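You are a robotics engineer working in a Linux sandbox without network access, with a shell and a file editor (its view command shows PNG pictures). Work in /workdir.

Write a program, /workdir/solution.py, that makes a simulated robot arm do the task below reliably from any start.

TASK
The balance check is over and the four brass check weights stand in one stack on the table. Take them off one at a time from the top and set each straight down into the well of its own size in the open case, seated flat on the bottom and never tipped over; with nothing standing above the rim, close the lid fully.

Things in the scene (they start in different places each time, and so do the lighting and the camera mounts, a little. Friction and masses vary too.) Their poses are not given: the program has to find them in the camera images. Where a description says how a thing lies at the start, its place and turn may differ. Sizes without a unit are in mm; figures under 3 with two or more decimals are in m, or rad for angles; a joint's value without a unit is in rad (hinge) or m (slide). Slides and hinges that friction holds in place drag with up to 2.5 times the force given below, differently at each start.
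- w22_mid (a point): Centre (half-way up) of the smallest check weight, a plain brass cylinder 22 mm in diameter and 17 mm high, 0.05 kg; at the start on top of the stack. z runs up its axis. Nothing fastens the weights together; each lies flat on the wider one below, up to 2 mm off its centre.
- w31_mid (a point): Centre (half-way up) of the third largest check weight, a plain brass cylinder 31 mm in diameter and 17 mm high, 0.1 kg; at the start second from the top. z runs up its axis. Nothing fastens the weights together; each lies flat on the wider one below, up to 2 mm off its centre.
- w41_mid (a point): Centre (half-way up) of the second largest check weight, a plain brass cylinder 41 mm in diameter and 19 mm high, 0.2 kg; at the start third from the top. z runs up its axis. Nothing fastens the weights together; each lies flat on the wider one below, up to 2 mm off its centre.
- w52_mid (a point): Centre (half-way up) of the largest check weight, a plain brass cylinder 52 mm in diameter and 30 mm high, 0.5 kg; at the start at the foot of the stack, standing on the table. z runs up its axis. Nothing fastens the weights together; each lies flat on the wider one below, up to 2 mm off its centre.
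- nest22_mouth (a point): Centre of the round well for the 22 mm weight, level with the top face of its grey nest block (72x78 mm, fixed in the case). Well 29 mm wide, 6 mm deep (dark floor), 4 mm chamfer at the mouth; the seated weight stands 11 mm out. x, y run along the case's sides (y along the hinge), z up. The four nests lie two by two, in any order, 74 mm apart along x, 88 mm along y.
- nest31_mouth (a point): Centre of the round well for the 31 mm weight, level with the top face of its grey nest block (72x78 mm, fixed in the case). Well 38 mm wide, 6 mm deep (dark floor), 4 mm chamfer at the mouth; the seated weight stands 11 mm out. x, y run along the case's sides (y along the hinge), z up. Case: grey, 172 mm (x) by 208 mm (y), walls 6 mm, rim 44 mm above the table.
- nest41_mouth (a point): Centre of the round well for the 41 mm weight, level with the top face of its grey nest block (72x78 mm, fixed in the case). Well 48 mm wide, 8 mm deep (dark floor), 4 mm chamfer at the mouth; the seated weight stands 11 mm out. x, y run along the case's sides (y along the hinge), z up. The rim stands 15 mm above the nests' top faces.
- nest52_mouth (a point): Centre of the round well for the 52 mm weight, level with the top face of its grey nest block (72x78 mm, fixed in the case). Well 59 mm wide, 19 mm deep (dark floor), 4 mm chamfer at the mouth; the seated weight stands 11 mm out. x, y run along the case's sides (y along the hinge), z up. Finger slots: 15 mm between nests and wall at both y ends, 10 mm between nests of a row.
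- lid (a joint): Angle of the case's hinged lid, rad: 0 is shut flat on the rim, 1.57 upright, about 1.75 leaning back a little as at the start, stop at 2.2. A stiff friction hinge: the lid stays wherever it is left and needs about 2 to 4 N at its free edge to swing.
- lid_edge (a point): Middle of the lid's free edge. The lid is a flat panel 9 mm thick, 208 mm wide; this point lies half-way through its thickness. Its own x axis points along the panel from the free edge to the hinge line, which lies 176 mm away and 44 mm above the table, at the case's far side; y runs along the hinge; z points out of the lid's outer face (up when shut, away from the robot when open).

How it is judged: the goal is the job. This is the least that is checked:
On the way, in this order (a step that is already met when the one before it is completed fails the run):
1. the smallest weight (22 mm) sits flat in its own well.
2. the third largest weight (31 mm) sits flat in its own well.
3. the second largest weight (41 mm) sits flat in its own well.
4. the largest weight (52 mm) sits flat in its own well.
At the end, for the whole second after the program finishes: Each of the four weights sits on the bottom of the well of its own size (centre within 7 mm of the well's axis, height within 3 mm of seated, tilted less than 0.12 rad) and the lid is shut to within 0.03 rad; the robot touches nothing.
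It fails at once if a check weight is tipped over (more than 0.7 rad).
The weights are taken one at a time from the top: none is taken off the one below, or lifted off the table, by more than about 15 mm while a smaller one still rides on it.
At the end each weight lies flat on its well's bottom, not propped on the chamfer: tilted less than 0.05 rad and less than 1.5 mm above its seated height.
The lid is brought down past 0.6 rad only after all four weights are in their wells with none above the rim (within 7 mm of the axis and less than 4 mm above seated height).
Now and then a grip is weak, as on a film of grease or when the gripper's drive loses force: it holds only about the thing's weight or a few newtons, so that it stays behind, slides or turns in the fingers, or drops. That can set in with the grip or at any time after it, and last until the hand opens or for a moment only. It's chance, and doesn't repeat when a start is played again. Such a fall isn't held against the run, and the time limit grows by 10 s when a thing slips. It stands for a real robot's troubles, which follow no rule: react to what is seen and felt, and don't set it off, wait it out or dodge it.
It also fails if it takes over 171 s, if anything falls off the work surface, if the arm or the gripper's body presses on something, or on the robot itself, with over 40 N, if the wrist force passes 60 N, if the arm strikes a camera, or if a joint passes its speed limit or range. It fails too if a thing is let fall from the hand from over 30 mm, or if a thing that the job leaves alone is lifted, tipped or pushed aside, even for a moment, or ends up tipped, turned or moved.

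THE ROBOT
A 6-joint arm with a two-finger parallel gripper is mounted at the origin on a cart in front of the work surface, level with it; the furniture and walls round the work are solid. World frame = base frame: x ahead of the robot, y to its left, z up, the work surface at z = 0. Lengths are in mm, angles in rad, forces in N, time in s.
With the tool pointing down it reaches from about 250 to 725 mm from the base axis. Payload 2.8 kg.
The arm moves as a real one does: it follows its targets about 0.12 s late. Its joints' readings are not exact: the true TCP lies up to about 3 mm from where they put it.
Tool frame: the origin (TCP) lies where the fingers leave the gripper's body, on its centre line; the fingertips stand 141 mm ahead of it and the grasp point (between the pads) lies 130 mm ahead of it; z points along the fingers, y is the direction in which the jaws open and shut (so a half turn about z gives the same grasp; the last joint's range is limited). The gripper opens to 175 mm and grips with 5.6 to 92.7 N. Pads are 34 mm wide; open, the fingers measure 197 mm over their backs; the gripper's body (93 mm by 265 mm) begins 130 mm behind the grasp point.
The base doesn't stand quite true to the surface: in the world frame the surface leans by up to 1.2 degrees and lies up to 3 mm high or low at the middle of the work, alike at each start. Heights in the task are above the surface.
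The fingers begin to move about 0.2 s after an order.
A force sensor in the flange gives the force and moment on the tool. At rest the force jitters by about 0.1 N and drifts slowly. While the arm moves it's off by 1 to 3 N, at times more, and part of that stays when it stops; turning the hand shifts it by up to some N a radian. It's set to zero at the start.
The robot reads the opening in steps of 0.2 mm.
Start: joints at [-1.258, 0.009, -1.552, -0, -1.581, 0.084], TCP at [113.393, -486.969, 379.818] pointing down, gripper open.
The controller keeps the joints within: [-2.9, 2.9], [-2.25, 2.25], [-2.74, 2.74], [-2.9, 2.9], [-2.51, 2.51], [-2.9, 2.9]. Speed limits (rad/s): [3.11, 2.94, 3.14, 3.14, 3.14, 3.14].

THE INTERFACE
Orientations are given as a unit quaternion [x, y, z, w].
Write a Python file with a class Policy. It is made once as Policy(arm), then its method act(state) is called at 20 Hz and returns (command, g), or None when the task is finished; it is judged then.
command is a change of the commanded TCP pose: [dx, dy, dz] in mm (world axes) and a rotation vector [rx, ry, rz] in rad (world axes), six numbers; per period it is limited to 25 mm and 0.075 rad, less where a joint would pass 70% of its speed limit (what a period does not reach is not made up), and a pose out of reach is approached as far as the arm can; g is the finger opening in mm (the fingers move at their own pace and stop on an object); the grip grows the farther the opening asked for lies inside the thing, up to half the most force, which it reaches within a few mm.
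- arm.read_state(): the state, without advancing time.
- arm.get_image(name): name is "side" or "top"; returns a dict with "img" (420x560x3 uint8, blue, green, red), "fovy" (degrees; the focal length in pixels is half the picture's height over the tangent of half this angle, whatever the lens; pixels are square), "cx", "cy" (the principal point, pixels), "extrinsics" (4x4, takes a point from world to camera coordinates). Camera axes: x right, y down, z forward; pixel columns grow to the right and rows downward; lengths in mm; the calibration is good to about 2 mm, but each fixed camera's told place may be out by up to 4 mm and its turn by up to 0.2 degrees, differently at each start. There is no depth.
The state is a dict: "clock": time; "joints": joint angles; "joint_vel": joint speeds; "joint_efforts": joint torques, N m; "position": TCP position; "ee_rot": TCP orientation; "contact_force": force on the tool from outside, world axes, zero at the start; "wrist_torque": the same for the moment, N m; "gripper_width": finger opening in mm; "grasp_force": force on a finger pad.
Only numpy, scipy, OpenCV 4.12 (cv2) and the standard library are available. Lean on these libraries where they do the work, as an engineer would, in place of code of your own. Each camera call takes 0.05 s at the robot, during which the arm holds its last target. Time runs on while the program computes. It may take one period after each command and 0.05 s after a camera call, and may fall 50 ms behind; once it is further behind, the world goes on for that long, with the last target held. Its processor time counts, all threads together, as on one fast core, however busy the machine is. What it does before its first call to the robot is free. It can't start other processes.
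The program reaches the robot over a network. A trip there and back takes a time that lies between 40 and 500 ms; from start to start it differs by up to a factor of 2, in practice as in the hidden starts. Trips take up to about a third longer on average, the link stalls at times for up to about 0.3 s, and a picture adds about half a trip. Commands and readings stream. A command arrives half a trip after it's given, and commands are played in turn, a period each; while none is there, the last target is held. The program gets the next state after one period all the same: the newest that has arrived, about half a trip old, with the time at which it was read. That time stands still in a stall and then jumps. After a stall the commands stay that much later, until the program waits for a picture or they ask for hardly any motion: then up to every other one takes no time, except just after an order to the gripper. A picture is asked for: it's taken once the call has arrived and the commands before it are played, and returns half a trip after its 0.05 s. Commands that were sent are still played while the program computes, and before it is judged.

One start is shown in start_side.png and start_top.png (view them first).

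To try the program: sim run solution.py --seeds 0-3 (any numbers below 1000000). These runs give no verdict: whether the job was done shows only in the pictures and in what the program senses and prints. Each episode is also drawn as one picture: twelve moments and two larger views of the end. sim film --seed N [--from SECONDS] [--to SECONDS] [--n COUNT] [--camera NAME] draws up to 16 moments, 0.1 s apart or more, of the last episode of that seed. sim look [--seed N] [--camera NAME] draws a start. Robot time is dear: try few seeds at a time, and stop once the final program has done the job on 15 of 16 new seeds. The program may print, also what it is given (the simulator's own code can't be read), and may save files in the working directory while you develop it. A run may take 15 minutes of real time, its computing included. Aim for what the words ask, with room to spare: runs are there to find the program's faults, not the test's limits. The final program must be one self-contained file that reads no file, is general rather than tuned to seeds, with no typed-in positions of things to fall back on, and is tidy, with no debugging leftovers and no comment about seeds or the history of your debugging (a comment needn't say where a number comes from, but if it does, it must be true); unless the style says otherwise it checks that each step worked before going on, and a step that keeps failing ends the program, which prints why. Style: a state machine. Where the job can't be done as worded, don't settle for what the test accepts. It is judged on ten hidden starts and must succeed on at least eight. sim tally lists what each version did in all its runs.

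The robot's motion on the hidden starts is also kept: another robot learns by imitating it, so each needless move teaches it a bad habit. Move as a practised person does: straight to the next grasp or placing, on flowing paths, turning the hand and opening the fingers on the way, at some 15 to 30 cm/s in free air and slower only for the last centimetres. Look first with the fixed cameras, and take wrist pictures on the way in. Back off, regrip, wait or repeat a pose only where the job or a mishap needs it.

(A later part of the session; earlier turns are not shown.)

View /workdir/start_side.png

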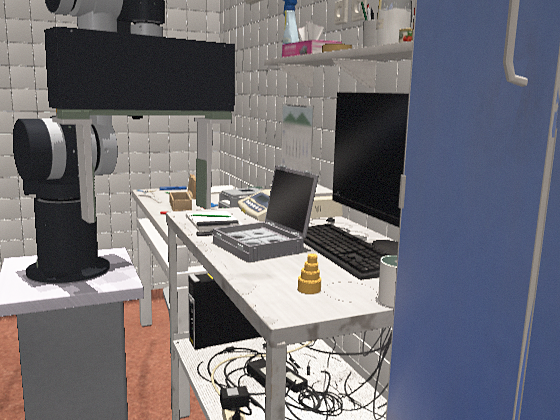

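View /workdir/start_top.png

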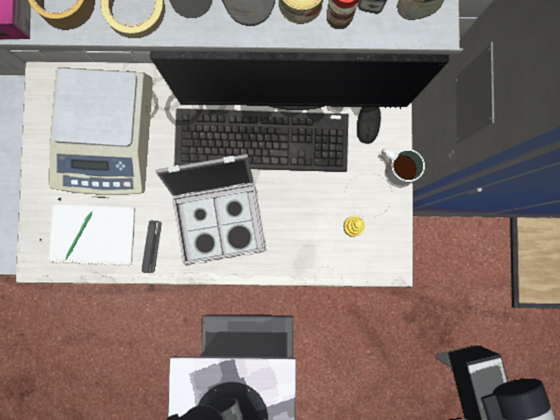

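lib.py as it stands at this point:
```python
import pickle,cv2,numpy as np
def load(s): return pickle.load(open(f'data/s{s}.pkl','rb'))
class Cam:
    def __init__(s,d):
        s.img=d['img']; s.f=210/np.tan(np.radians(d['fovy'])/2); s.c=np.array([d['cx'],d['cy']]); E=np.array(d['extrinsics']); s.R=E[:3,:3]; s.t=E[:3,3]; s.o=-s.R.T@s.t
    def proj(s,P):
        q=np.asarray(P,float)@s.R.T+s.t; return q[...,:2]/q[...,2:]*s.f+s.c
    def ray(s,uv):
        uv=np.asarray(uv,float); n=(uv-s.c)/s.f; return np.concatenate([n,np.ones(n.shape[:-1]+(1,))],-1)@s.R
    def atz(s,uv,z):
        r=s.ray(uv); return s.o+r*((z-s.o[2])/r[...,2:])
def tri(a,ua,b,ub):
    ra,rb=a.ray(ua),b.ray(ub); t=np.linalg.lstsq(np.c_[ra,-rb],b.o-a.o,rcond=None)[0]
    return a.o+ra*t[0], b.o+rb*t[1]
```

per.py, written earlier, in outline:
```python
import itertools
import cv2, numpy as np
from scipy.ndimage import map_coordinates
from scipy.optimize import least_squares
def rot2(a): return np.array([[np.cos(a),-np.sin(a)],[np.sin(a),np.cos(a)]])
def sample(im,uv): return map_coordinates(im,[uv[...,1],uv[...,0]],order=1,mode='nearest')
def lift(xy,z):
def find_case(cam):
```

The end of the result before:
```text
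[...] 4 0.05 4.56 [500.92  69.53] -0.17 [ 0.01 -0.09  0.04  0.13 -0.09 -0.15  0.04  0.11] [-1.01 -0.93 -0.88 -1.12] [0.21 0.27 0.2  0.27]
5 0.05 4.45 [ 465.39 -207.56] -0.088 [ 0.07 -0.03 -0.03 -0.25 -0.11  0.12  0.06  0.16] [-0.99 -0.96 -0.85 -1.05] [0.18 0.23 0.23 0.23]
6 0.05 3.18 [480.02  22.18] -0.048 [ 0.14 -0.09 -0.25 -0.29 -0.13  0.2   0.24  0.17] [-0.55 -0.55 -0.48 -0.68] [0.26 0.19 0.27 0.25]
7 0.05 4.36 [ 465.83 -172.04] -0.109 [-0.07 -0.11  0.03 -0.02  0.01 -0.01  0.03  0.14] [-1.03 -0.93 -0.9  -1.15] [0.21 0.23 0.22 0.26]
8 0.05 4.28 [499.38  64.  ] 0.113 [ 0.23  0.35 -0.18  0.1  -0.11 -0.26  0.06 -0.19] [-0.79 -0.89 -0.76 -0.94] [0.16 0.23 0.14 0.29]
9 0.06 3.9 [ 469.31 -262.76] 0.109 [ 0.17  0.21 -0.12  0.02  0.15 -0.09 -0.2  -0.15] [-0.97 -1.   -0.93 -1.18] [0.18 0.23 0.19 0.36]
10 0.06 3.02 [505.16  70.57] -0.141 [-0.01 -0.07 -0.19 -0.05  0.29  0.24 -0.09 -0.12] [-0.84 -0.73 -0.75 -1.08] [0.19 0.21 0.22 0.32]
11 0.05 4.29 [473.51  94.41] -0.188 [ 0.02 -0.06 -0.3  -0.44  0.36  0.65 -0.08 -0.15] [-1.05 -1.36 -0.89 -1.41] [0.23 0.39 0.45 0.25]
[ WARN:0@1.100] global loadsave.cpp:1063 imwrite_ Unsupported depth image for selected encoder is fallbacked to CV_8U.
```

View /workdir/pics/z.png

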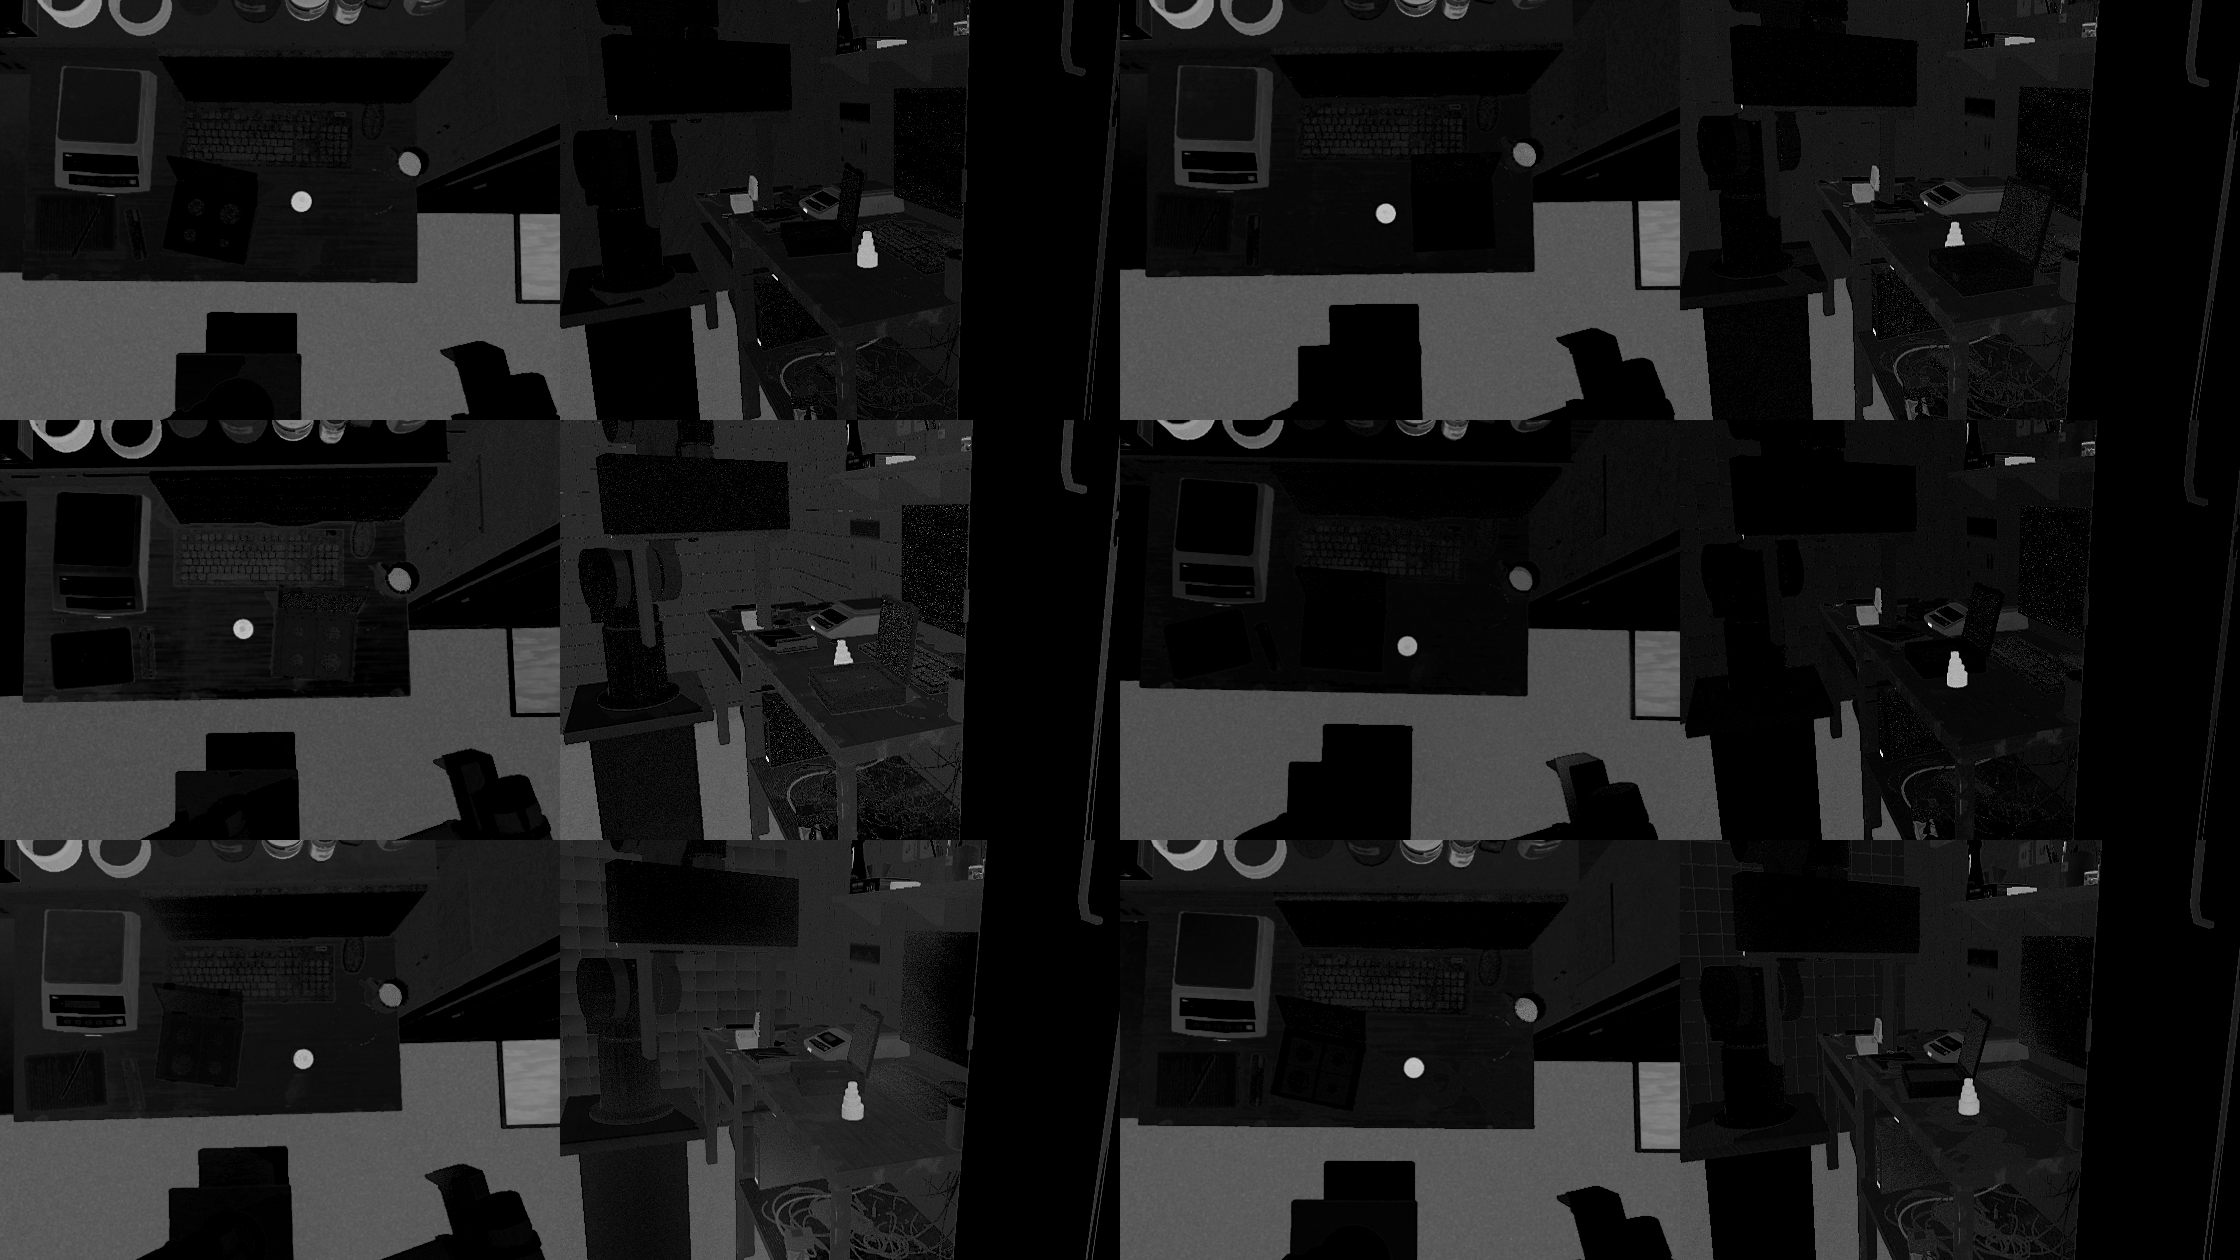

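```bash
cd /workdir; cat > probe_body.py <<'E'
from scipy.spatial.transform import Rotation as Rot
import time
def down(yaw): return Rot.from_euler('z',yaw)*Rot.from_euler('x',np.pi)
class Policy:
    def __init__(s,arm):
        s.arm=arm; s.gen=None; s.log=[]; s.pics=[]
    def act(s,st):
        s.st=st
        if s.gen is None:
            s.p=st['position'].copy(); s.R=Rot.from_quat(st['ee_rot']); s.g=175; s.gen=s.run()
        s.log.append(dict(st,cmd=s.p.copy(),g=s.g))
        c=next(s.gen,None)
        if c is None: pickle.dump((s.log,s.pics),open('data/m_new.pkl','wb'))
        return c
    def move(s,p,R,T):
        p0=s.p.copy(); rv=(R*s.R.inv()).as_rotvec(); n=int(T*20); e=lambda t:t**3*(10-15*t+6*t*t)
        for i in range(n):
            d=e((i+1)/n)-e(i/n); s.p=s.p+(p-p0)*d
            yield np.r_[(p-p0)*d,rv*d],s.g
        s.R=R
    def wait(s,T):
        for i in range(int(T*20)): yield np.zeros(6),s.g
    def snap(s):
        s.pics.append({n:s.arm.get_image(n) for n in('top','side')}|{'st':s.arm.read_state(),'cmd':s.p.copy()})
    def run(s):
        s.snap(); T=Cam(s.pics[0]['top'])
        sc,c,yaw,loc,W,rr=find_case(T)
        f=T.img.astype(float); ch=np.minimum(f[...,1],f[...,2])-f[...,0]; ch[:130]=0; ch[280:]=0; ch[:,:150]=0; ch[:,400:]=0
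        v,u=np.nonzero(ch>70); P=T.atz([u.mean(),v.mean()],25)
        print(P,c,yaw)
        s.g=50
        yield from s.move(np.r_[P[:2],141+83+25],down(yaw),3.2); yield from s.wait(.6); s.snap()
        yield from s.move(np.r_[P[:2],141+83+70],down(yaw),.8); yield from s.wait(.6); s.snap()
        s.g=20
        yield from s.move(np.r_[W[0],141+83+25],down(yaw),2); yield from s.wait(.6); s.snap()
        yield from s.move(np.r_[W[0],141+55],down(yaw),1); yield from s.wait(.6); s.snap()
        s.g=45
        yield from s.move(np.r_[W[0],141+40],down(yaw),1); yield from s.wait(.6)
        f0=s.st['contact_force'][2]
        while s.st['contact_force'][2]-f0<12 and s.p[2]>141+15:
            s.p[2]-=.25; yield np.r_[0,0,-.25,0,0,0],s.g
        yield from s.wait(.6); s.snap()
        yield from s.move(np.r_[W[0],141+60],down(yaw),1)
E
cat lib.py per.py probe_body.py > probe2.py
for s in 0 1 6 9; do sim run probe2.py --seeds $s; mv data/m_new.pkl data/m$s.pkl; done
python3 -c "
from lib import *
np.set_printoptions(suppress=True,precision=2,linewidth=200)
log,pics=pickle.load(open('data/m0.pkl','rb'))
for l in log[:80:4]+log[-70:-15]: print(round(l['clock'],2),l['cmd'],l['position']-l['cmd'],l['contact_force'],round(l['gripper_width'],1))
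rows=[]
for s in (0,1):
  log,pics=pickle.load(open(f'data/m{s}.pkl','rb'))
  rows.append(np.hstack([p['top']['img'][90:330,130:450] for p in pics[1:5]]));rows.append(np.hstack([p['side']['img'][70:310,130:450] for p in pics[1:5]]))
cv2.imwrite('pics/z.png',cv2.resize(np.vstack(rows),None,fx=1.5,fy=1.5,interpolation=cv2.INTER_CUBIC))
"
```

View /workdir/pics/z.png

```text
seed 0: ran (17.08 s, 0.07 s of it while the program computed)
  peaks (forces smoothed over 0.04 s; joint_speed as a share of its limit): {'wrist_N': 24.27, 'joint_speed': 0.22}
  printed:
    [ 544.09240759 -156.80002785   25.        ] [483.53461411  76.30603441] -0.1973738885391152
seed 0 drawn, picture: /workdir/pics/film_15_0.png
1 run
seed 1: ran (18.51 s, 0.06 s of it while the program computed)
  peaks (forces smoothed over 0.04 s; joint_speed as a share of its limit): {'wrist_N': 19.05, 'joint_speed': 0.28}
  printed:
    [568.82743157 -34.34345507  25.        ] [ 488.03708703 -269.32977446] 0.17875092993567498
seed 1 drawn, picture: /workdir/pics/film_16_1.png
1 run
seed 6: ran (17.57 s, 0.06 s of it while the program computed)
  peaks (forces smoothed over 0.04 s; joint_speed as a share of its limit): {'wrist_N': 20.74, 'joint_speed': 0.22}
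  printed:
    [ 463.12657587 -145.28087253   25.        ] [480.02312196  22.17929853] -0.047590444065250384
seed 6 drawn, picture: /workdir/pics/film_17_6.png
1 run
seed 9: ran (19.07 s, 0.06 s of it while the program computed)
  peaks (forces smoothed over 0.04 s; joint_speed as a share of its limit): {'wrist_N': 24.13, 'joint_speed': 0.28}
  printed:
    [549.24955437 -39.86075953  25.        ] [ 469.31467892 -262.76398082] 0.10912867190747243
seed 9 drawn, picture: /workdir/pics/film_18_9.png
1 run
0.0 [ 113.37 -486.8   379.23] [0. 0. 0.] [0. 0. 0.] 174.9
0.48 [ 114.32 -486.07  378.94] [-0.95 -0.72  0.27] [ 0.03 -0.33 -0.33] 174.9
0.69 [ 120.28 -481.51  377.14] [-6.22 -4.79  1.79] [-1.13 -0.17  0.05] 151.6
0.88 [ 134.37 -470.71  372.88] [-13.59 -10.23   4.13] [-1.57 -0.73 -0.13] 103.7
1.08 [ 157.95 -452.64  365.75] [-21.83 -16.79   7.08] [-1.63  0.05  0.05] 55.7
1.28 [ 190.9  -427.4   355.79] [-30.22 -23.34   9.79] [-2.63 -0.22  0.2 ] 50.1
1.48 [ 231.91 -395.98  343.39] [-37.76 -29.1   12.19] [-2.44 -0.13  0.21] 49.9
1.68 [ 278.78 -360.07  329.22] [-43.29 -33.31  14.02] [-3.65 -0.28 -0.14] 49.9
1.88 [ 328.73 -321.8   314.12] [-46.2  -35.47  15.37] [-3.52 -0.73 -0.73] 49.9
2.08 [ 378.68 -283.53  299.01] [-46.28 -35.33  17.36] [-4.99 -0.7  -0.12] 49.9
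2.28 [ 425.55 -247.62  284.84] [-44.71 -32.23  14.29] [-4.7   0.46 -0.14] 49.9
2.48 [ 466.56 -216.2   272.44] [-39.32 -28.03  12.77] [-6.58 -1.73 -0.82] 49.9
2.68 [ 499.51 -190.96  262.48] [-31.93 -22.19  10.42] [-7.03 -2.17 -1.06] 49.9
2.88 [ 523.09 -172.89  255.35] [-23.21 -15.47   7.72] [-6.99 -2.6  -0.15] 49.9
3.08 [ 537.18 -162.1   251.09] [-13.55  -9.62   4.73] [-7.05 -1.98 -0.09] 49.9
3.28 [ 543.14 -157.53  249.29] [-5.8  -4.39  2.17] [-7.83 -2.71 -0.3 ] 49.9
3.48 [ 544.09 -156.8   249.  ] [-1.12 -1.03  0.92] [-8.33 -2.46  0.06] 49.9
3.68 [ 544.09 -156.8   249.  ] [-0.19 -0.39  0.76] [-8.29 -2.86 -0.53] 49.9
3.89 [ 544.09 -156.8   249.  ] [-0.07 -0.31  0.72] [-8.34 -3.04 -0.63] 49.9
4.08 [ 544.09 -156.8   249.  ] [-0.01 -0.19  0.62] [-8.58 -3.   -0.44] 49.9
12.03 [438.42  40.05 181.  ] [ 0.05 -0.17  0.61] [-7.21 -3.16 -0.13] 45.0
12.08 [438.42  40.05 181.  ] [ 0.07 -0.18  0.62] [-7.43 -3.13  0.06] 45.0
12.13 [438.42  40.05 181.  ] [ 0.08 -0.17  0.66] [-7.48 -3.04 -0.3 ] 45.0
12.18 [438.42  40.05 181.  ] [ 0.07 -0.17  0.64] [-7.36 -2.87 -0.05] 45.0
12.24 [438.42  40.05 181.  ] [ 0.06 -0.18  0.62] [-7.3  -2.97 -0.26] 45.0
12.29 [438.42  40.05 181.  ] [ 0.04 -0.18  0.6 ] [-7.58 -3.   -0.08] 45.0
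12.33 [438.42  40.05 181.  ] [ 0.08 -0.18  0.64] [-7.18 -2.78  0.11] 45.0
12.39 [438.42  40.05 180.75] [ 0.08 -0.2   0.89] [-7.16 -2.92 -0.05] 45.0
12.43 [438.42  40.05 180.5 ] [ 0.07 -0.19  1.14] [-7.22 -2.72 -0.51] 45.0
12.48 [438.42  40.05 180.25] [ 0.06 -0.18  1.37] [-7.34 -2.91  0.36] 45.0
12.54 [438.42  40.05 180.  ] [ 0.08 -0.17  1.45] [-7.42 -2.95 -0.07] 45.0
12.58 [438.42  40.05 179.75] [ 0.06 -0.18  1.52] [-7.2  -2.68 -0.02] 45.0
12.64 [438.42  40.05 179.5 ] [ 0.02 -0.17  1.43] [-7.59 -2.74  0.23] 45.0
12.68 [438.42  40.05 179.25] [ 0.02 -0.19  1.5 ] [-7.64 -2.89 -0.18] 45.0
12.74 [438.42  40.05 179.  ] [ 0.   -0.18  1.36] [-7.51 -2.8   0.26] 45.0
12.78 [438.42  40.05 178.75] [-0.01 -0.17  1.38] [-7.51 -2.54  0.26] 45.0
12.83 [438.42  40.05 178.5 ] [ 0.01 -0.17  1.39] [-7.35 -2.77  0.34] 45.0
12.88 [438.42  40.05 178.25] [-0.01 -0.19  1.42] [-7.66 -2.67  0.31] 45.0
12.93 [438.42  40.05 178.  ] [ 0.03 -0.18  1.43] [-7.77 -2.91  0.2 ] 45.0
12.98 [438.42  40.05 177.75] [ 0.02 -0.18  1.41] [-7.58 -3.15  0.4 ] 45.0
13.04 [438.42  40.05 177.5 ] [ 0.02 -0.2   1.38] [-7.41 -3.09  0.5 ] 45.0
13.07 [438.42  40.05 177.25] [ 0.05 -0.2   1.47] [-7.16 -2.98  0.08] 45.0
13.13 [438.42  40.05 177.  ] [ 0.04 -0.18  1.43] [-7.74 -2.92  0.62] 45.0
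13.18 [438.42  40.05 176.75] [ 0.02 -0.17  1.42] [-7.72 -2.78  0.32] 45.0
13.23 [438.42  40.05 176.5 ] [ 0.03 -0.18  1.42] [-7.61 -3.    0.15] 45.0
13.29 [438.42  40.05 176.25] [ 0.02 -0.18  1.38] [-8.   -3.32  0.09] 45.0
13.33 [438.42  40.05 176.  ] [ 0.03 -0.18  1.43] [-8.41 -3.22  0.06] 45.0
13.38 [438.42  40.05 175.75] [ 0.02 -0.19  1.48] [-7.98 -3.08  0.13] 45.0
13.44 [438.42  40.05 175.5 ] [ 0.03 -0.17  1.39] [-8.72 -2.6   0.12] 45.0
13.48 [438.42  40.05 175.25] [ 0.04 -0.18  1.43] [-8.69 -2.61  0.14] 45.0
13.53 [438.42  40.05 175.  ] [ 0.03 -0.19  1.44] [-8.29 -2.45  0.07] 45.0
13.58 [438.42  40.05 174.75] [ 0.02 -0.18  1.43] [-8.11 -2.83  0.3 ] 45.0
13.63 [438.42  40.05 174.5 ] [ 0.04 -0.17  1.43] [-8.07 -3.26  0.12] 45.0
13.69 [438.42  40.05 174.25] [ 0.05 -0.18  1.43] [-8.48 -2.9   3.98] 45.0
13.74 [438.42  40.05 174.  ] [ 0.04 -0.17  1.63] [-9.18 -3.23  8.45] 45.0
13.78 [438.42  40.05 173.75] [ 0.05 -0.17  1.89] [-10.33  -2.94   9.94] 45.0
13.83 [438.42  40.05 173.5 ] [ 0.06 -0.17  2.13] [-10.92  -3.2   12.04] 45.0
13.88 [438.42  40.05 173.25] [ 0.05 -0.16  2.35] [-11.65  -3.16  15.55] 45.0
13.93 [438.42  40.05 173.25] [ 0.08 -0.18  2.35] [-12.77  -2.9   19.24] 45.0
13.98 [438.42  40.05 173.25] [ 0.08 -0.18  2.32] [-13.39  -3.1   21.89] 45.0
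14.03 [438.42  40.05 173.25] [ 0.09 -0.16  2.34] [-13.69  -2.86  23.21] 45.0
14.08 [438.42  40.05 173.25] [ 0.07 -0.17  2.31] [-14.36  -3.14  23.72] 45.0
14.14 [438.42  40.05 173.25] [ 0.08 -0.16  2.31] [-14.22  -3.14  23.28] 45.0
14.18 [438.42  40.05 173.25] [ 0.06 -0.16  2.31] [-14.19  -3.14  23.68] 45.0
14.24 [438.42  40.05 173.25] [ 0.07 -0.15  2.3 ] [-14.2   -2.99  23.8 ] 45.0
14.28 [438.42  40.05 173.25] [ 0.08 -0.17  2.31] [-14.52  -3.01  23.57] 45.0
14.34 [438.42  40.05 173.25] [ 0.06 -0.17  2.31] [-14.53  -3.15  23.64] 45.0
14.38 [438.42  40.05 173.25] [ 0.08 -0.17  2.31] [-14.45  -3.13  23.38] 45.0
14.44 [438.42  40.05 173.25] [ 0.07 -0.17  2.32] [-14.25  -3.05  23.66] 45.0
14.48 [438.42  40.05 173.25] [ 0.08 -0.18  2.31] [-14.4   -3.06  23.6 ] 45.0
14.78 [438.42  40.05 173.28] [ 0.09 -0.17  2.3 ] [-14.19  -3.14  23.48] 45.0
14.83 [438.42  40.05 173.49] [ 0.08 -0.18  2.09] [-14.63  -3.18  23.59] 45.0
14.88 [438.42  40.05 173.99] [ 0.07 -0.17  1.56] [-14.33  -3.05  23.65] 45.0
14.93 [438.42  40.05 174.86] [ 0.08 -0.18  0.7 ] [-14.31  -3.12  23.54] 45.0
14.98 [438.42  40.05 176.12] [ 0.08 -0.17 -0.55] [-14.45  -3.02  23.61] 45.0
```

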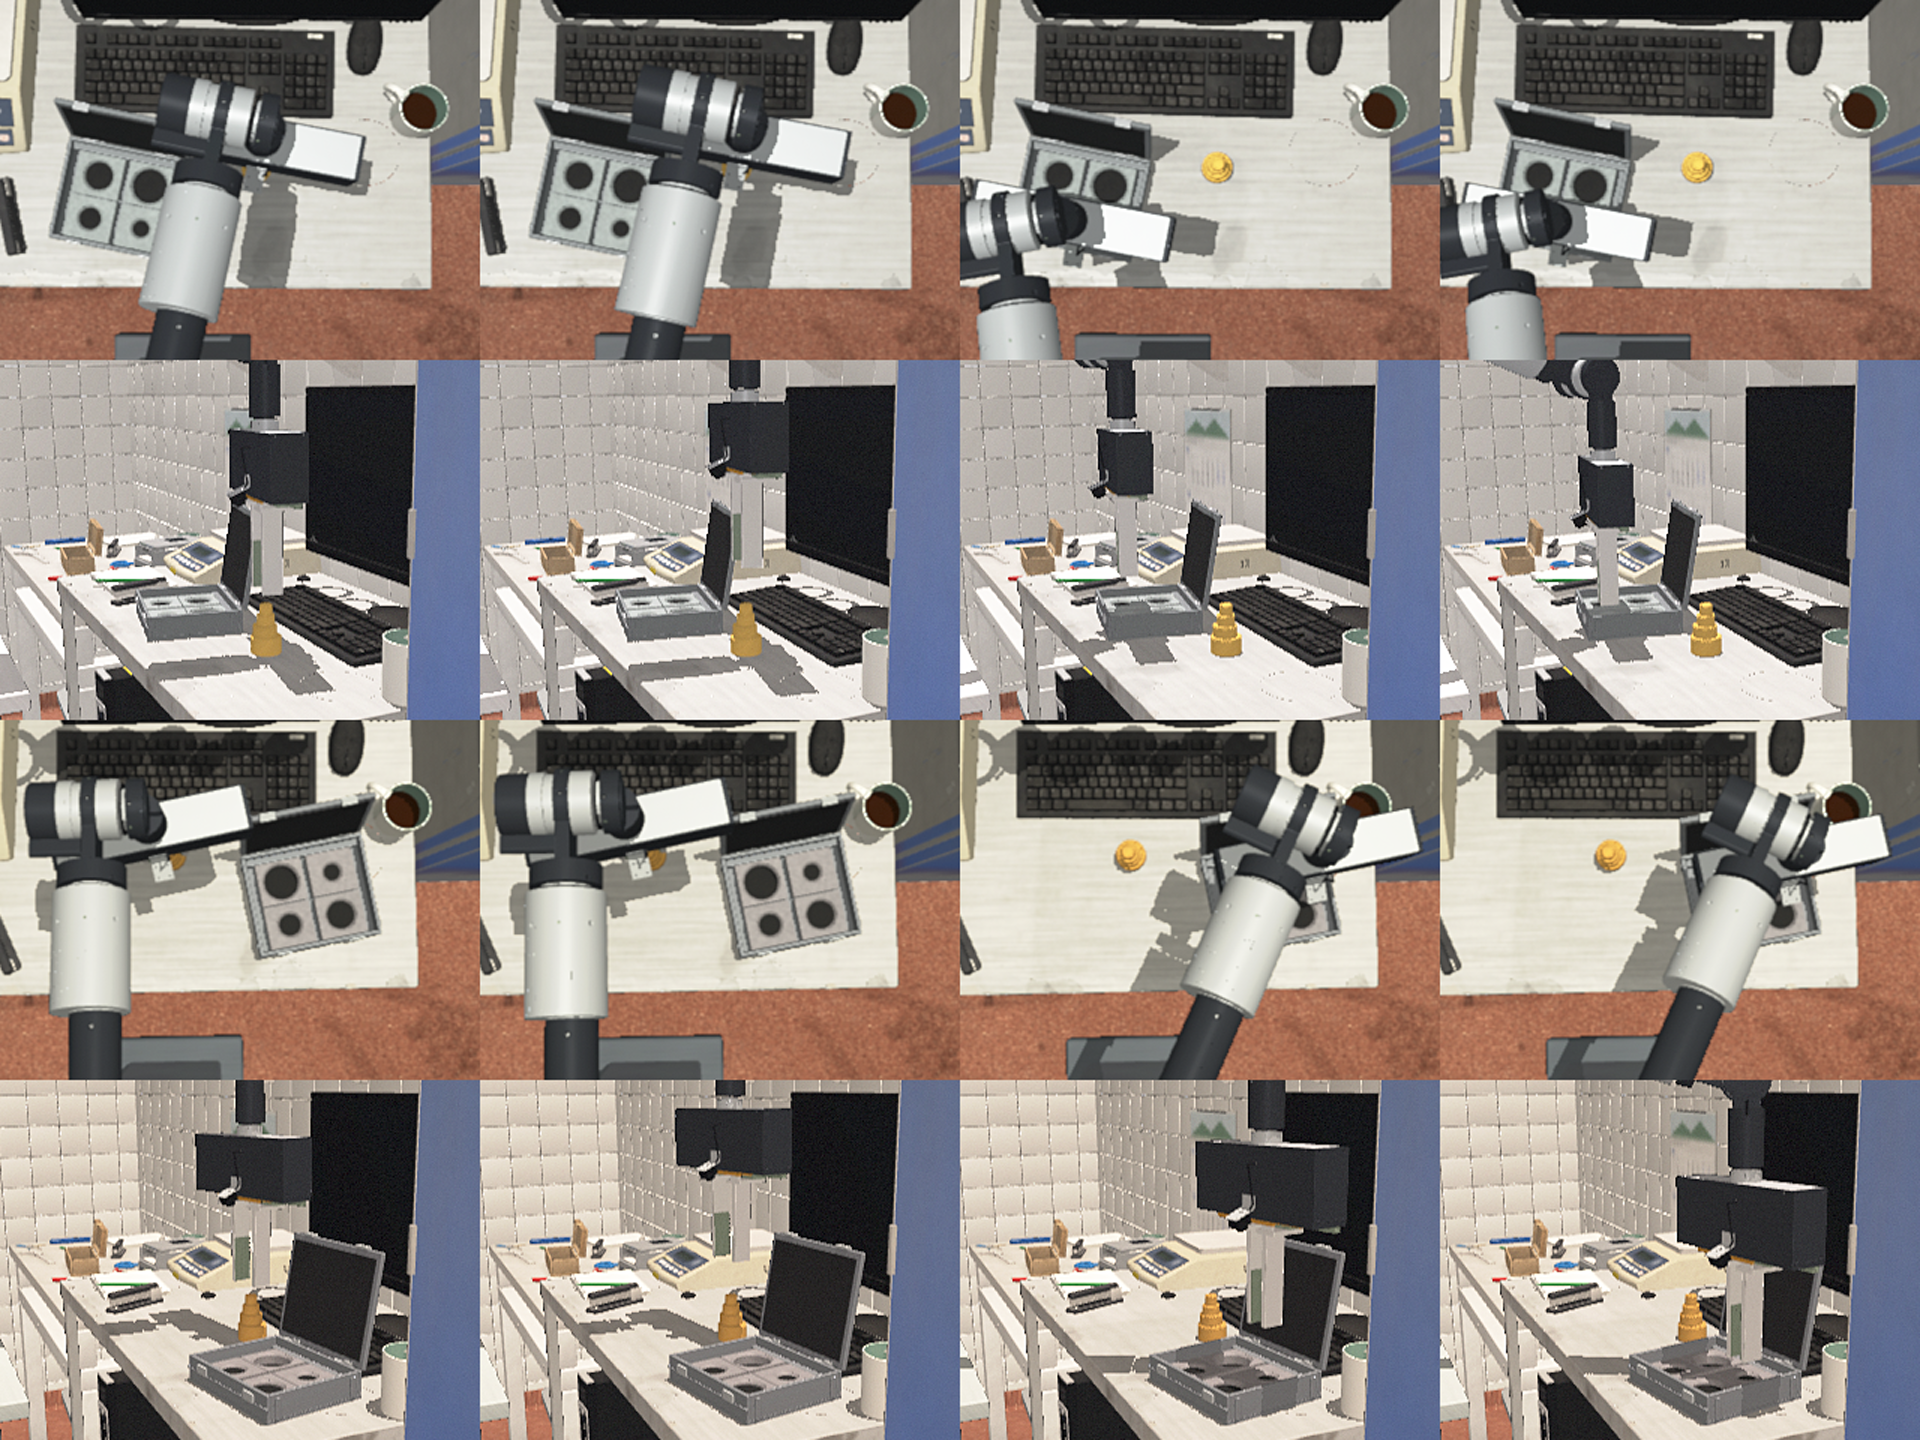

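```bash
cd /workdir; cat > v2.py <<'E'
from lib import *
from scipy.spatial.transform import Rotation as Rot
rows=[];r2=[]
for s in (0,1,6,9):
  log,pics=pickle.load(open(f'data/m{s}.pkl','rb'))
  row=[]
  for k in (1,3,4):
    p=pics[k];T=Cam(p['top']);R=Rot.from_quat(p['st']['ee_rot']).as_matrix();P=p['st']['position']
    u,v=T.proj(P+R@[0,90,-100]).astype(int)
    row.append(cv2.resize(T.img[v-35:v+35,u-50:u+50],None,fx=6,fy=6,interpolation=cv2.INTER_NEAREST))
  rows.append(np.hstack(row))
  p=pics[1];T=Cam(p['side']);R=Rot.from_quat(p['st']['ee_rot']).as_matrix();P=p['st']['position']
  u,v=T.proj(P+R@[0,0,50]).astype(int)
  r2.append(cv2.resize(T.img[v-80:v+80,u-45:u+45],None,fx=5,fy=5,interpolation=cv2.INTER_NEAREST))
  print(s,pics[-1]['st']['position'],pics[-1]['st']['contact_force'])
cv2.imwrite('pics/z.png',np.vstack(rows));cv2.imwrite('pics/z2.png',np.hstack(r2))
E
python3 v2.py
```

View /workdir/pics/z.png

View /workdir/pics/z2.png

```text
0 [438.51499582  39.8622901  175.58609536] [-14.42969269  -3.12147373  23.61837114]
1 [ 532.12521157 -306.12280709  170.54888791] [-3.85840253  9.78964689 18.57490629]
6 [515.11523558 -23.76135473 175.20269446] [-11.12560684  -1.15575521  20.1863085 ]
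9 [ 437.56202551 -310.49798864  169.60738886] [-6.09454543  6.00954026 23.62096067]
```

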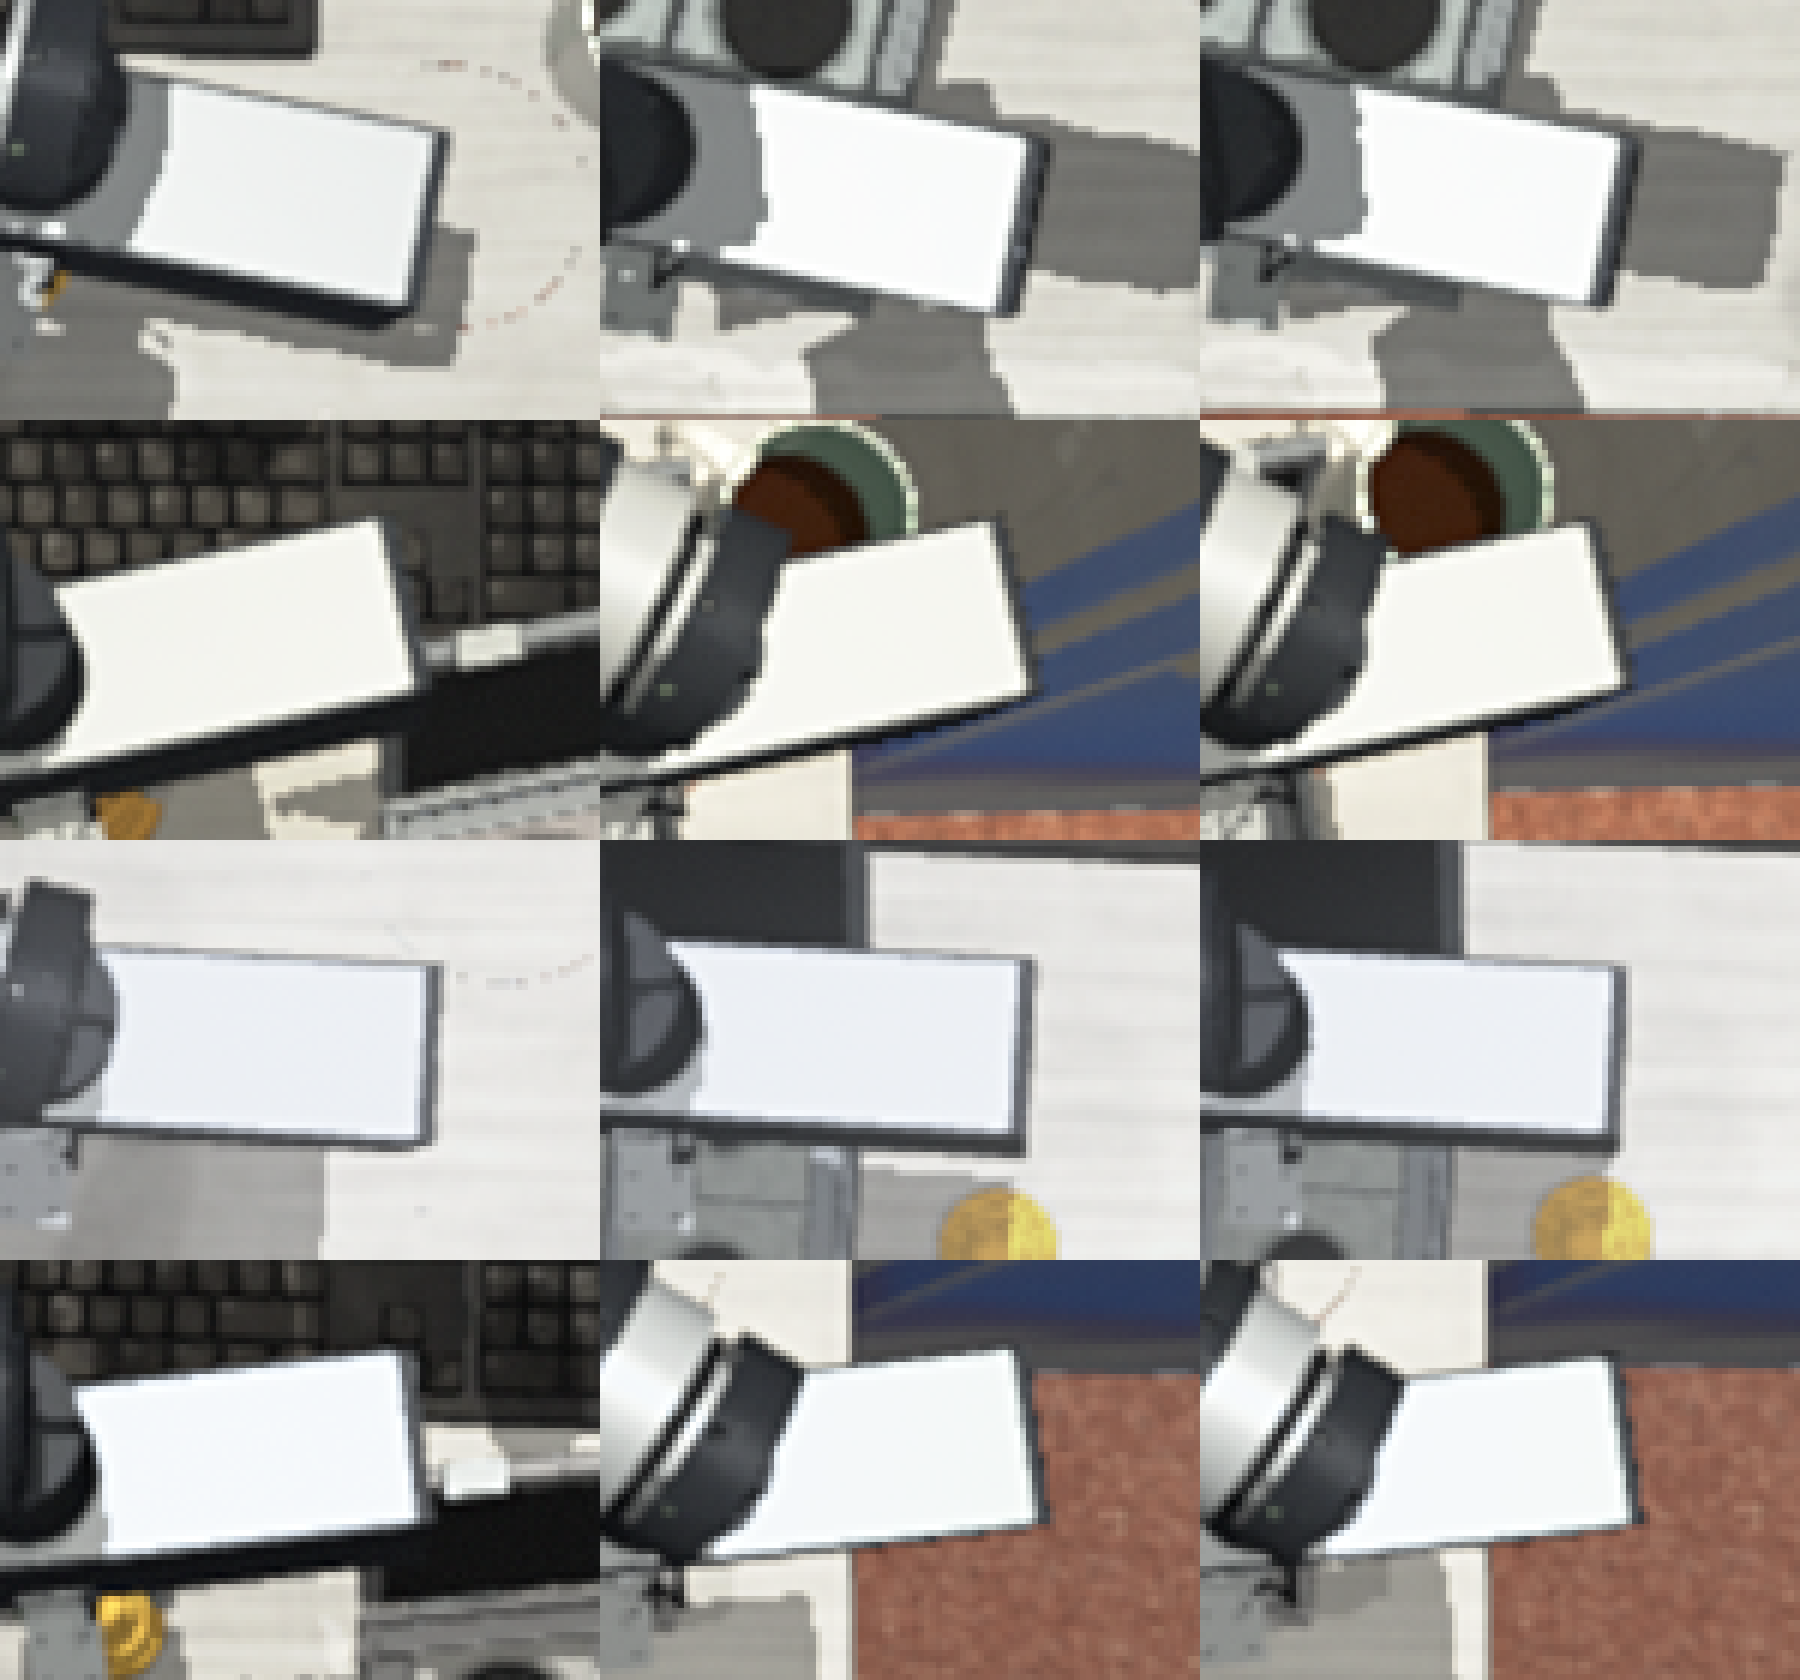

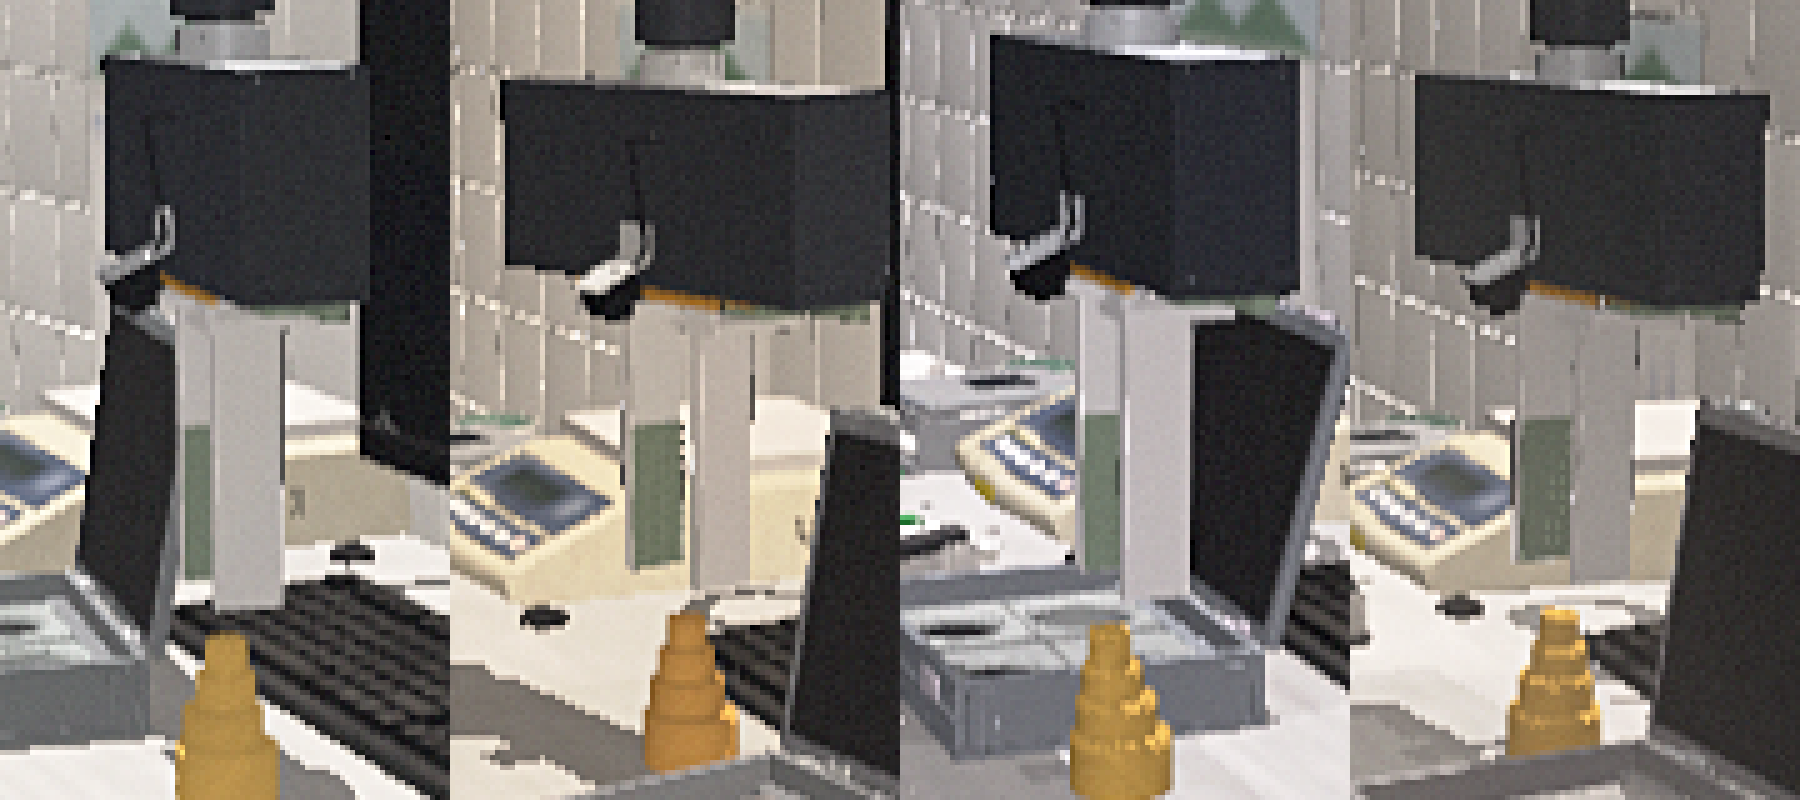

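```bash
cd /workdir; cat > v3.py <<'E'
from lib import *; from per import *
from scipy.spatial.transform import Rotation as Rot
from scipy.ndimage import gaussian_filter1d
np.set_printoptions(suppress=True,precision=2,linewidth=200)
def edge(cam,grey,P,R,base,n,h):
    t=np.arange(-12,12.1,.25)
    pts=lift(base[:,None]+n*t[None,:,None],h)
    pr=sample(grey,cam.proj(P+pts@R.T))
    lo=np.minimum.accumulate(pr,1); hi=np.median(pr[:,:8],1)
    j=(pr<(hi*.8)[:,None]).argmax(1)
    g=-np.gradient(gaussian_filter1d(pr,2,axis=1),axis=1)
    return np.median(t[j]),np.std(t[j]),np.median(t[g.argmax(1)])
for h in (-116,):
 for s in (0,1,6,9):
  log,pics=pickle.load(open(f'data/m{s}.pkl','rb'))
  for p in pics[1:]:
    T=Cam(p['top']);R=Rot.from_quat(p['st']['ee_rot']).as_matrix();P=p['st']['position']
    grey=cv2.cvtColor(T.img,cv2.COLOR_BGR2GRAY).astype(np.float32)
    ys=np.linspace(85,115,16);xs=np.linspace(-18,18,16)
    a=edge(T,grey,P,R,np.c_[ys*0+29,ys],np.array([1,0]),h);b=edge(T,grey,P,R,np.c_[ys*0-29,ys],np.array([-1,0]),h);c=edge(T,grey,P,R,np.c_[xs,xs*0+128],np.array([0,1]),h)
    print(s,P,np.array([a,b,c]).ravel(),'cx %.2f w %.2f y %.2f'%((a[2]-b[2])/2,58+a[2]+b[2],128+c[2]))
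# lid angle profile
o=[]
for s in range(12):
    d=load(s);T=Cam(d['top'][0]);sc,c,yaw,loc,W,rr=find_case(T)
    grey=cv2.cvtColor(T.img,cv2.COLOR_BGR2GRAY).astype(np.float32)
    z0=-2+.017*c[1]
    th=np.arange(1.5,2.0,.005);ys=np.linspace(-95,95,39)
    def pr(r,o):
        x=97-r*np.cos(th)+o*np.sin(th); z=44+r*np.sin(th)+o*np.cos(th)+z0+3
        L=np.stack(np.broadcast_arrays(x[:,None],ys[None]),-1)
        return np.median(sample(grey,T.proj(lift(c+L@rot2(yaw).T,z[:,None]))),1)
    sc=pr(176,4.5)-pr(150,0)
    print(s,th[sc.argmax()],sc.max().round(),pr(176,4.5)[20:80:2].round())
E
python3 v3.py
```

```text
0 [ 544.12 -156.92  249.57] [ 3.75  0.25  3.5  -5.75  0.09 -4.75 -3.75  0.19 -3.  ] cx 4.12 w 56.75 y 125.00
0 [ 544.14 -156.93  294.58] [ 4.    0.27  3.75 -5.75  0.08 -4.75 -3.75  0.18 -3.  ] cx 4.25 w 57.00 y 125.00
0 [438.47  39.85 249.64] [ 3.25  0.19  3.75 -4.5   0.21 -4.25 -4.25  0.25 -3.5 ] cx 4.00 w 57.50 y 124.50
0 [438.41  39.86 196.56] [ 3.25  0.22  3.75 -4.5   0.27 -4.25 -4.    0.15 -3.5 ] cx 4.00 w 57.50 y 124.50
0 [438.51  39.86 175.59] [ 3.25  0.23  3.5  -4.5   0.13 -4.12 -4.    0.23 -3.5 ] cx 3.81 w 57.38 y 124.50
1 [568.84 -34.56 249.61] [ 0.25  0.18  0.88 -2.    0.15 -1.   -8.    0.26 -7.25] cx 0.94 w 57.88 y 120.75
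1 [568.86 -34.55 294.63] [ 0.25  0.25  0.75 -2.    0.15 -1.   -7.75  0.19 -7.  ] cx 0.88 w 57.75 y 121.00
1 [ 532.08 -306.09  249.61] [ 0.75  0.21  1.25 -2.5   0.16 -1.5  -7.12  0.23 -6.5 ] cx 1.38 w 57.75 y 121.50
1 [ 532.06 -306.07  196.58] [ 0.75  0.22  1.25 -2.25  0.18 -1.38 -7.25  0.23 -6.75] cx 1.31 w 57.88 y 121.25
1 [ 532.13 -306.12  170.55] [ 0.62  0.29  1.38 -2.38  0.15 -1.38 -7.38  0.21 -6.75] cx 1.38 w 58.00 y 121.25
6 [ 463.16 -145.49  249.63] [ 2.75  0.25  2.   -4.    0.19 -3.25 -1.    0.14 -0.5 ] cx 2.62 w 56.75 y 127.50
6 [ 463.17 -145.5   294.6 ] [ 2.5   0.37  1.88 -4.    0.16 -3.25 -1.25  0.22 -0.62] cx 2.56 w 56.62 y 127.38
6 [515.06 -23.69 249.51] [ 2.25  0.3   1.62 -3.5   0.26 -2.75 -2.    0.28 -1.38] cx 2.19 w 56.88 y 126.62
6 [515.06 -23.7  196.63] [ 2.25  0.5   1.88 -3.5   0.19 -2.75 -2.12  0.31 -1.25] cx 2.31 w 57.12 y 126.75
6 [515.12 -23.76 175.2 ] [ 2.5   0.32  1.88 -3.5   0.24 -2.62 -2.12  0.34 -1.25] cx 2.25 w 57.25 y 126.75
9 [549.23 -40.03 249.59] [ 7.38  0.2   8.12 -8.75  0.23 -7.5  -3.88  0.26 -3.5 ] cx 7.81 w 58.62 y 124.50
9 [549.25 -40.03 294.57] [ 7.25  0.17  8.   -8.75  0.16 -7.88 -4.    0.24 -3.62] cx 7.94 w 58.12 y 124.38
9 [ 437.42 -310.63  249.61] [ 7.25  0.2   7.5  -8.75  0.15 -8.   -2.75  0.22 -2.25] cx 7.75 w 57.50 y 125.75
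9 [ 437.5  -310.44  196.57] [ 7.    0.25  7.62 -8.5   0.17 -7.88 -2.75  0.24 -2.  ] cx 7.75 w 57.75 y 126.00
9 [ 437.56 -310.5   169.61] [ 7.12  0.29  7.5  -8.5   0.18 -8.25 -2.88  0.24 -2.25] cx 7.88 w 57.25 y 125.75
0 1.6999999999999957 129.0 [ 30.  30.  29.  28.  29.  38.  57.  84. 115. 144. 158. 153. 152. 168. 134.  73.  69.  68.  64.  62.  62.  61.  58.  62.  64.  63.  63.  61.  60.  63.]
1 1.7099999999999955 148.0 [ 25.  25.  25.  24.  24.  29.  44.  65.  93. 129. 161. 172. 162. 146. 142.  84.  61.  61.  59.  60.  59.  58.  62.  59.  61.  64.  69.  73.  69.  66.]
2 1.779999999999994 131.0 [ 22.  21.  22.  22.  22.  22.  22.  22.  22.  21.  20.  20.  29.  48.  68.  90. 118. 143. 151. 138. 109.  74.  54.  50.  51.  49.  43.  46.  48.  45.]
3 1.7599999999999945 147.0 [ 29.  30.  29.  29.  29.  29.  29.  29.  28.  28.  39.  60.  84. 110. 145. 170. 175. 156. 134.  87.  63.  58.  60.  63.  63.  63.  63.  59.  59.  64.]
4 1.7199999999999953 148.0 [ 18.  18.  18.  18.  17.  17.  23.  37.  57.  88. 126. 159. 165. 148. 120.  74.  61.  54.  54.  54.  51.  47.  48.  55.  61.  58.  58.  59.  59.  60.]
5 1.6649999999999965 163.0 [ 14.  20.  33.  54.  92. 138. 172. 176. 166. 186. 218. 233. 219. 163.  80.  66.  63.  61.  60.  60.  57.  55.  54.  54.  56.  56.  58.  57.  56.  57.]
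6 1.779999999999994 127.0 [ 47.  47.  46.  46.  46.  45.  45.  45.  44.  44.  43.  43.  49.  61.  74.  93. 126. 158. 170. 158. 129.  92.  75.  73.  69.  67.  58.  51.  48.  51.]
7 1.6649999999999965 150.0 [ 18.  23.  37.  62. 100. 146. 167. 164. 162. 191. 223. 235. 234. 234. 235. 230. 206. 122.  67.  65.  63.  62.  56.  58.  61.  61.  59.  55.  55.  56.]
8 1.644999999999997 181.0 [ 38.  59.  95. 144. 188. 199. 175. 142.  94.  64.  56.  58.  63.  65.  67.  69.  68.  68.  66.  62.  65.  64.  60.  64.  62.  65.  64.  63.  63.  62.]
9 1.6749999999999963 173.0 [ 16.  17.  25.  42.  67. 106. 155. 185. 188. 177. 193. 212. 225. 209. 155. 151. 148. 146. 147. 145. 140.  87.  58.  57.  62.  59.  55.  46.  44.  44.]
10 1.7449999999999948 113.0 [ 47.  47.  47.  47.  46.  46.  46.  45.  46.  56.  72.  93. 114. 139. 156. 155. 138. 111.  79.  65.  61.  63.  65.  64.  63.  64.  62.  64.  63.  64.]
11 1.7899999999999938 125.0 [ 22.  22.  22.  22.  22.  22.  22.  22.  22.  22.  21.  20.  22.  34.  49.  65.  87. 114. 139. 145. 135.  99.  68.  58.  52.  54.  57.  58.  59.  63.]
```

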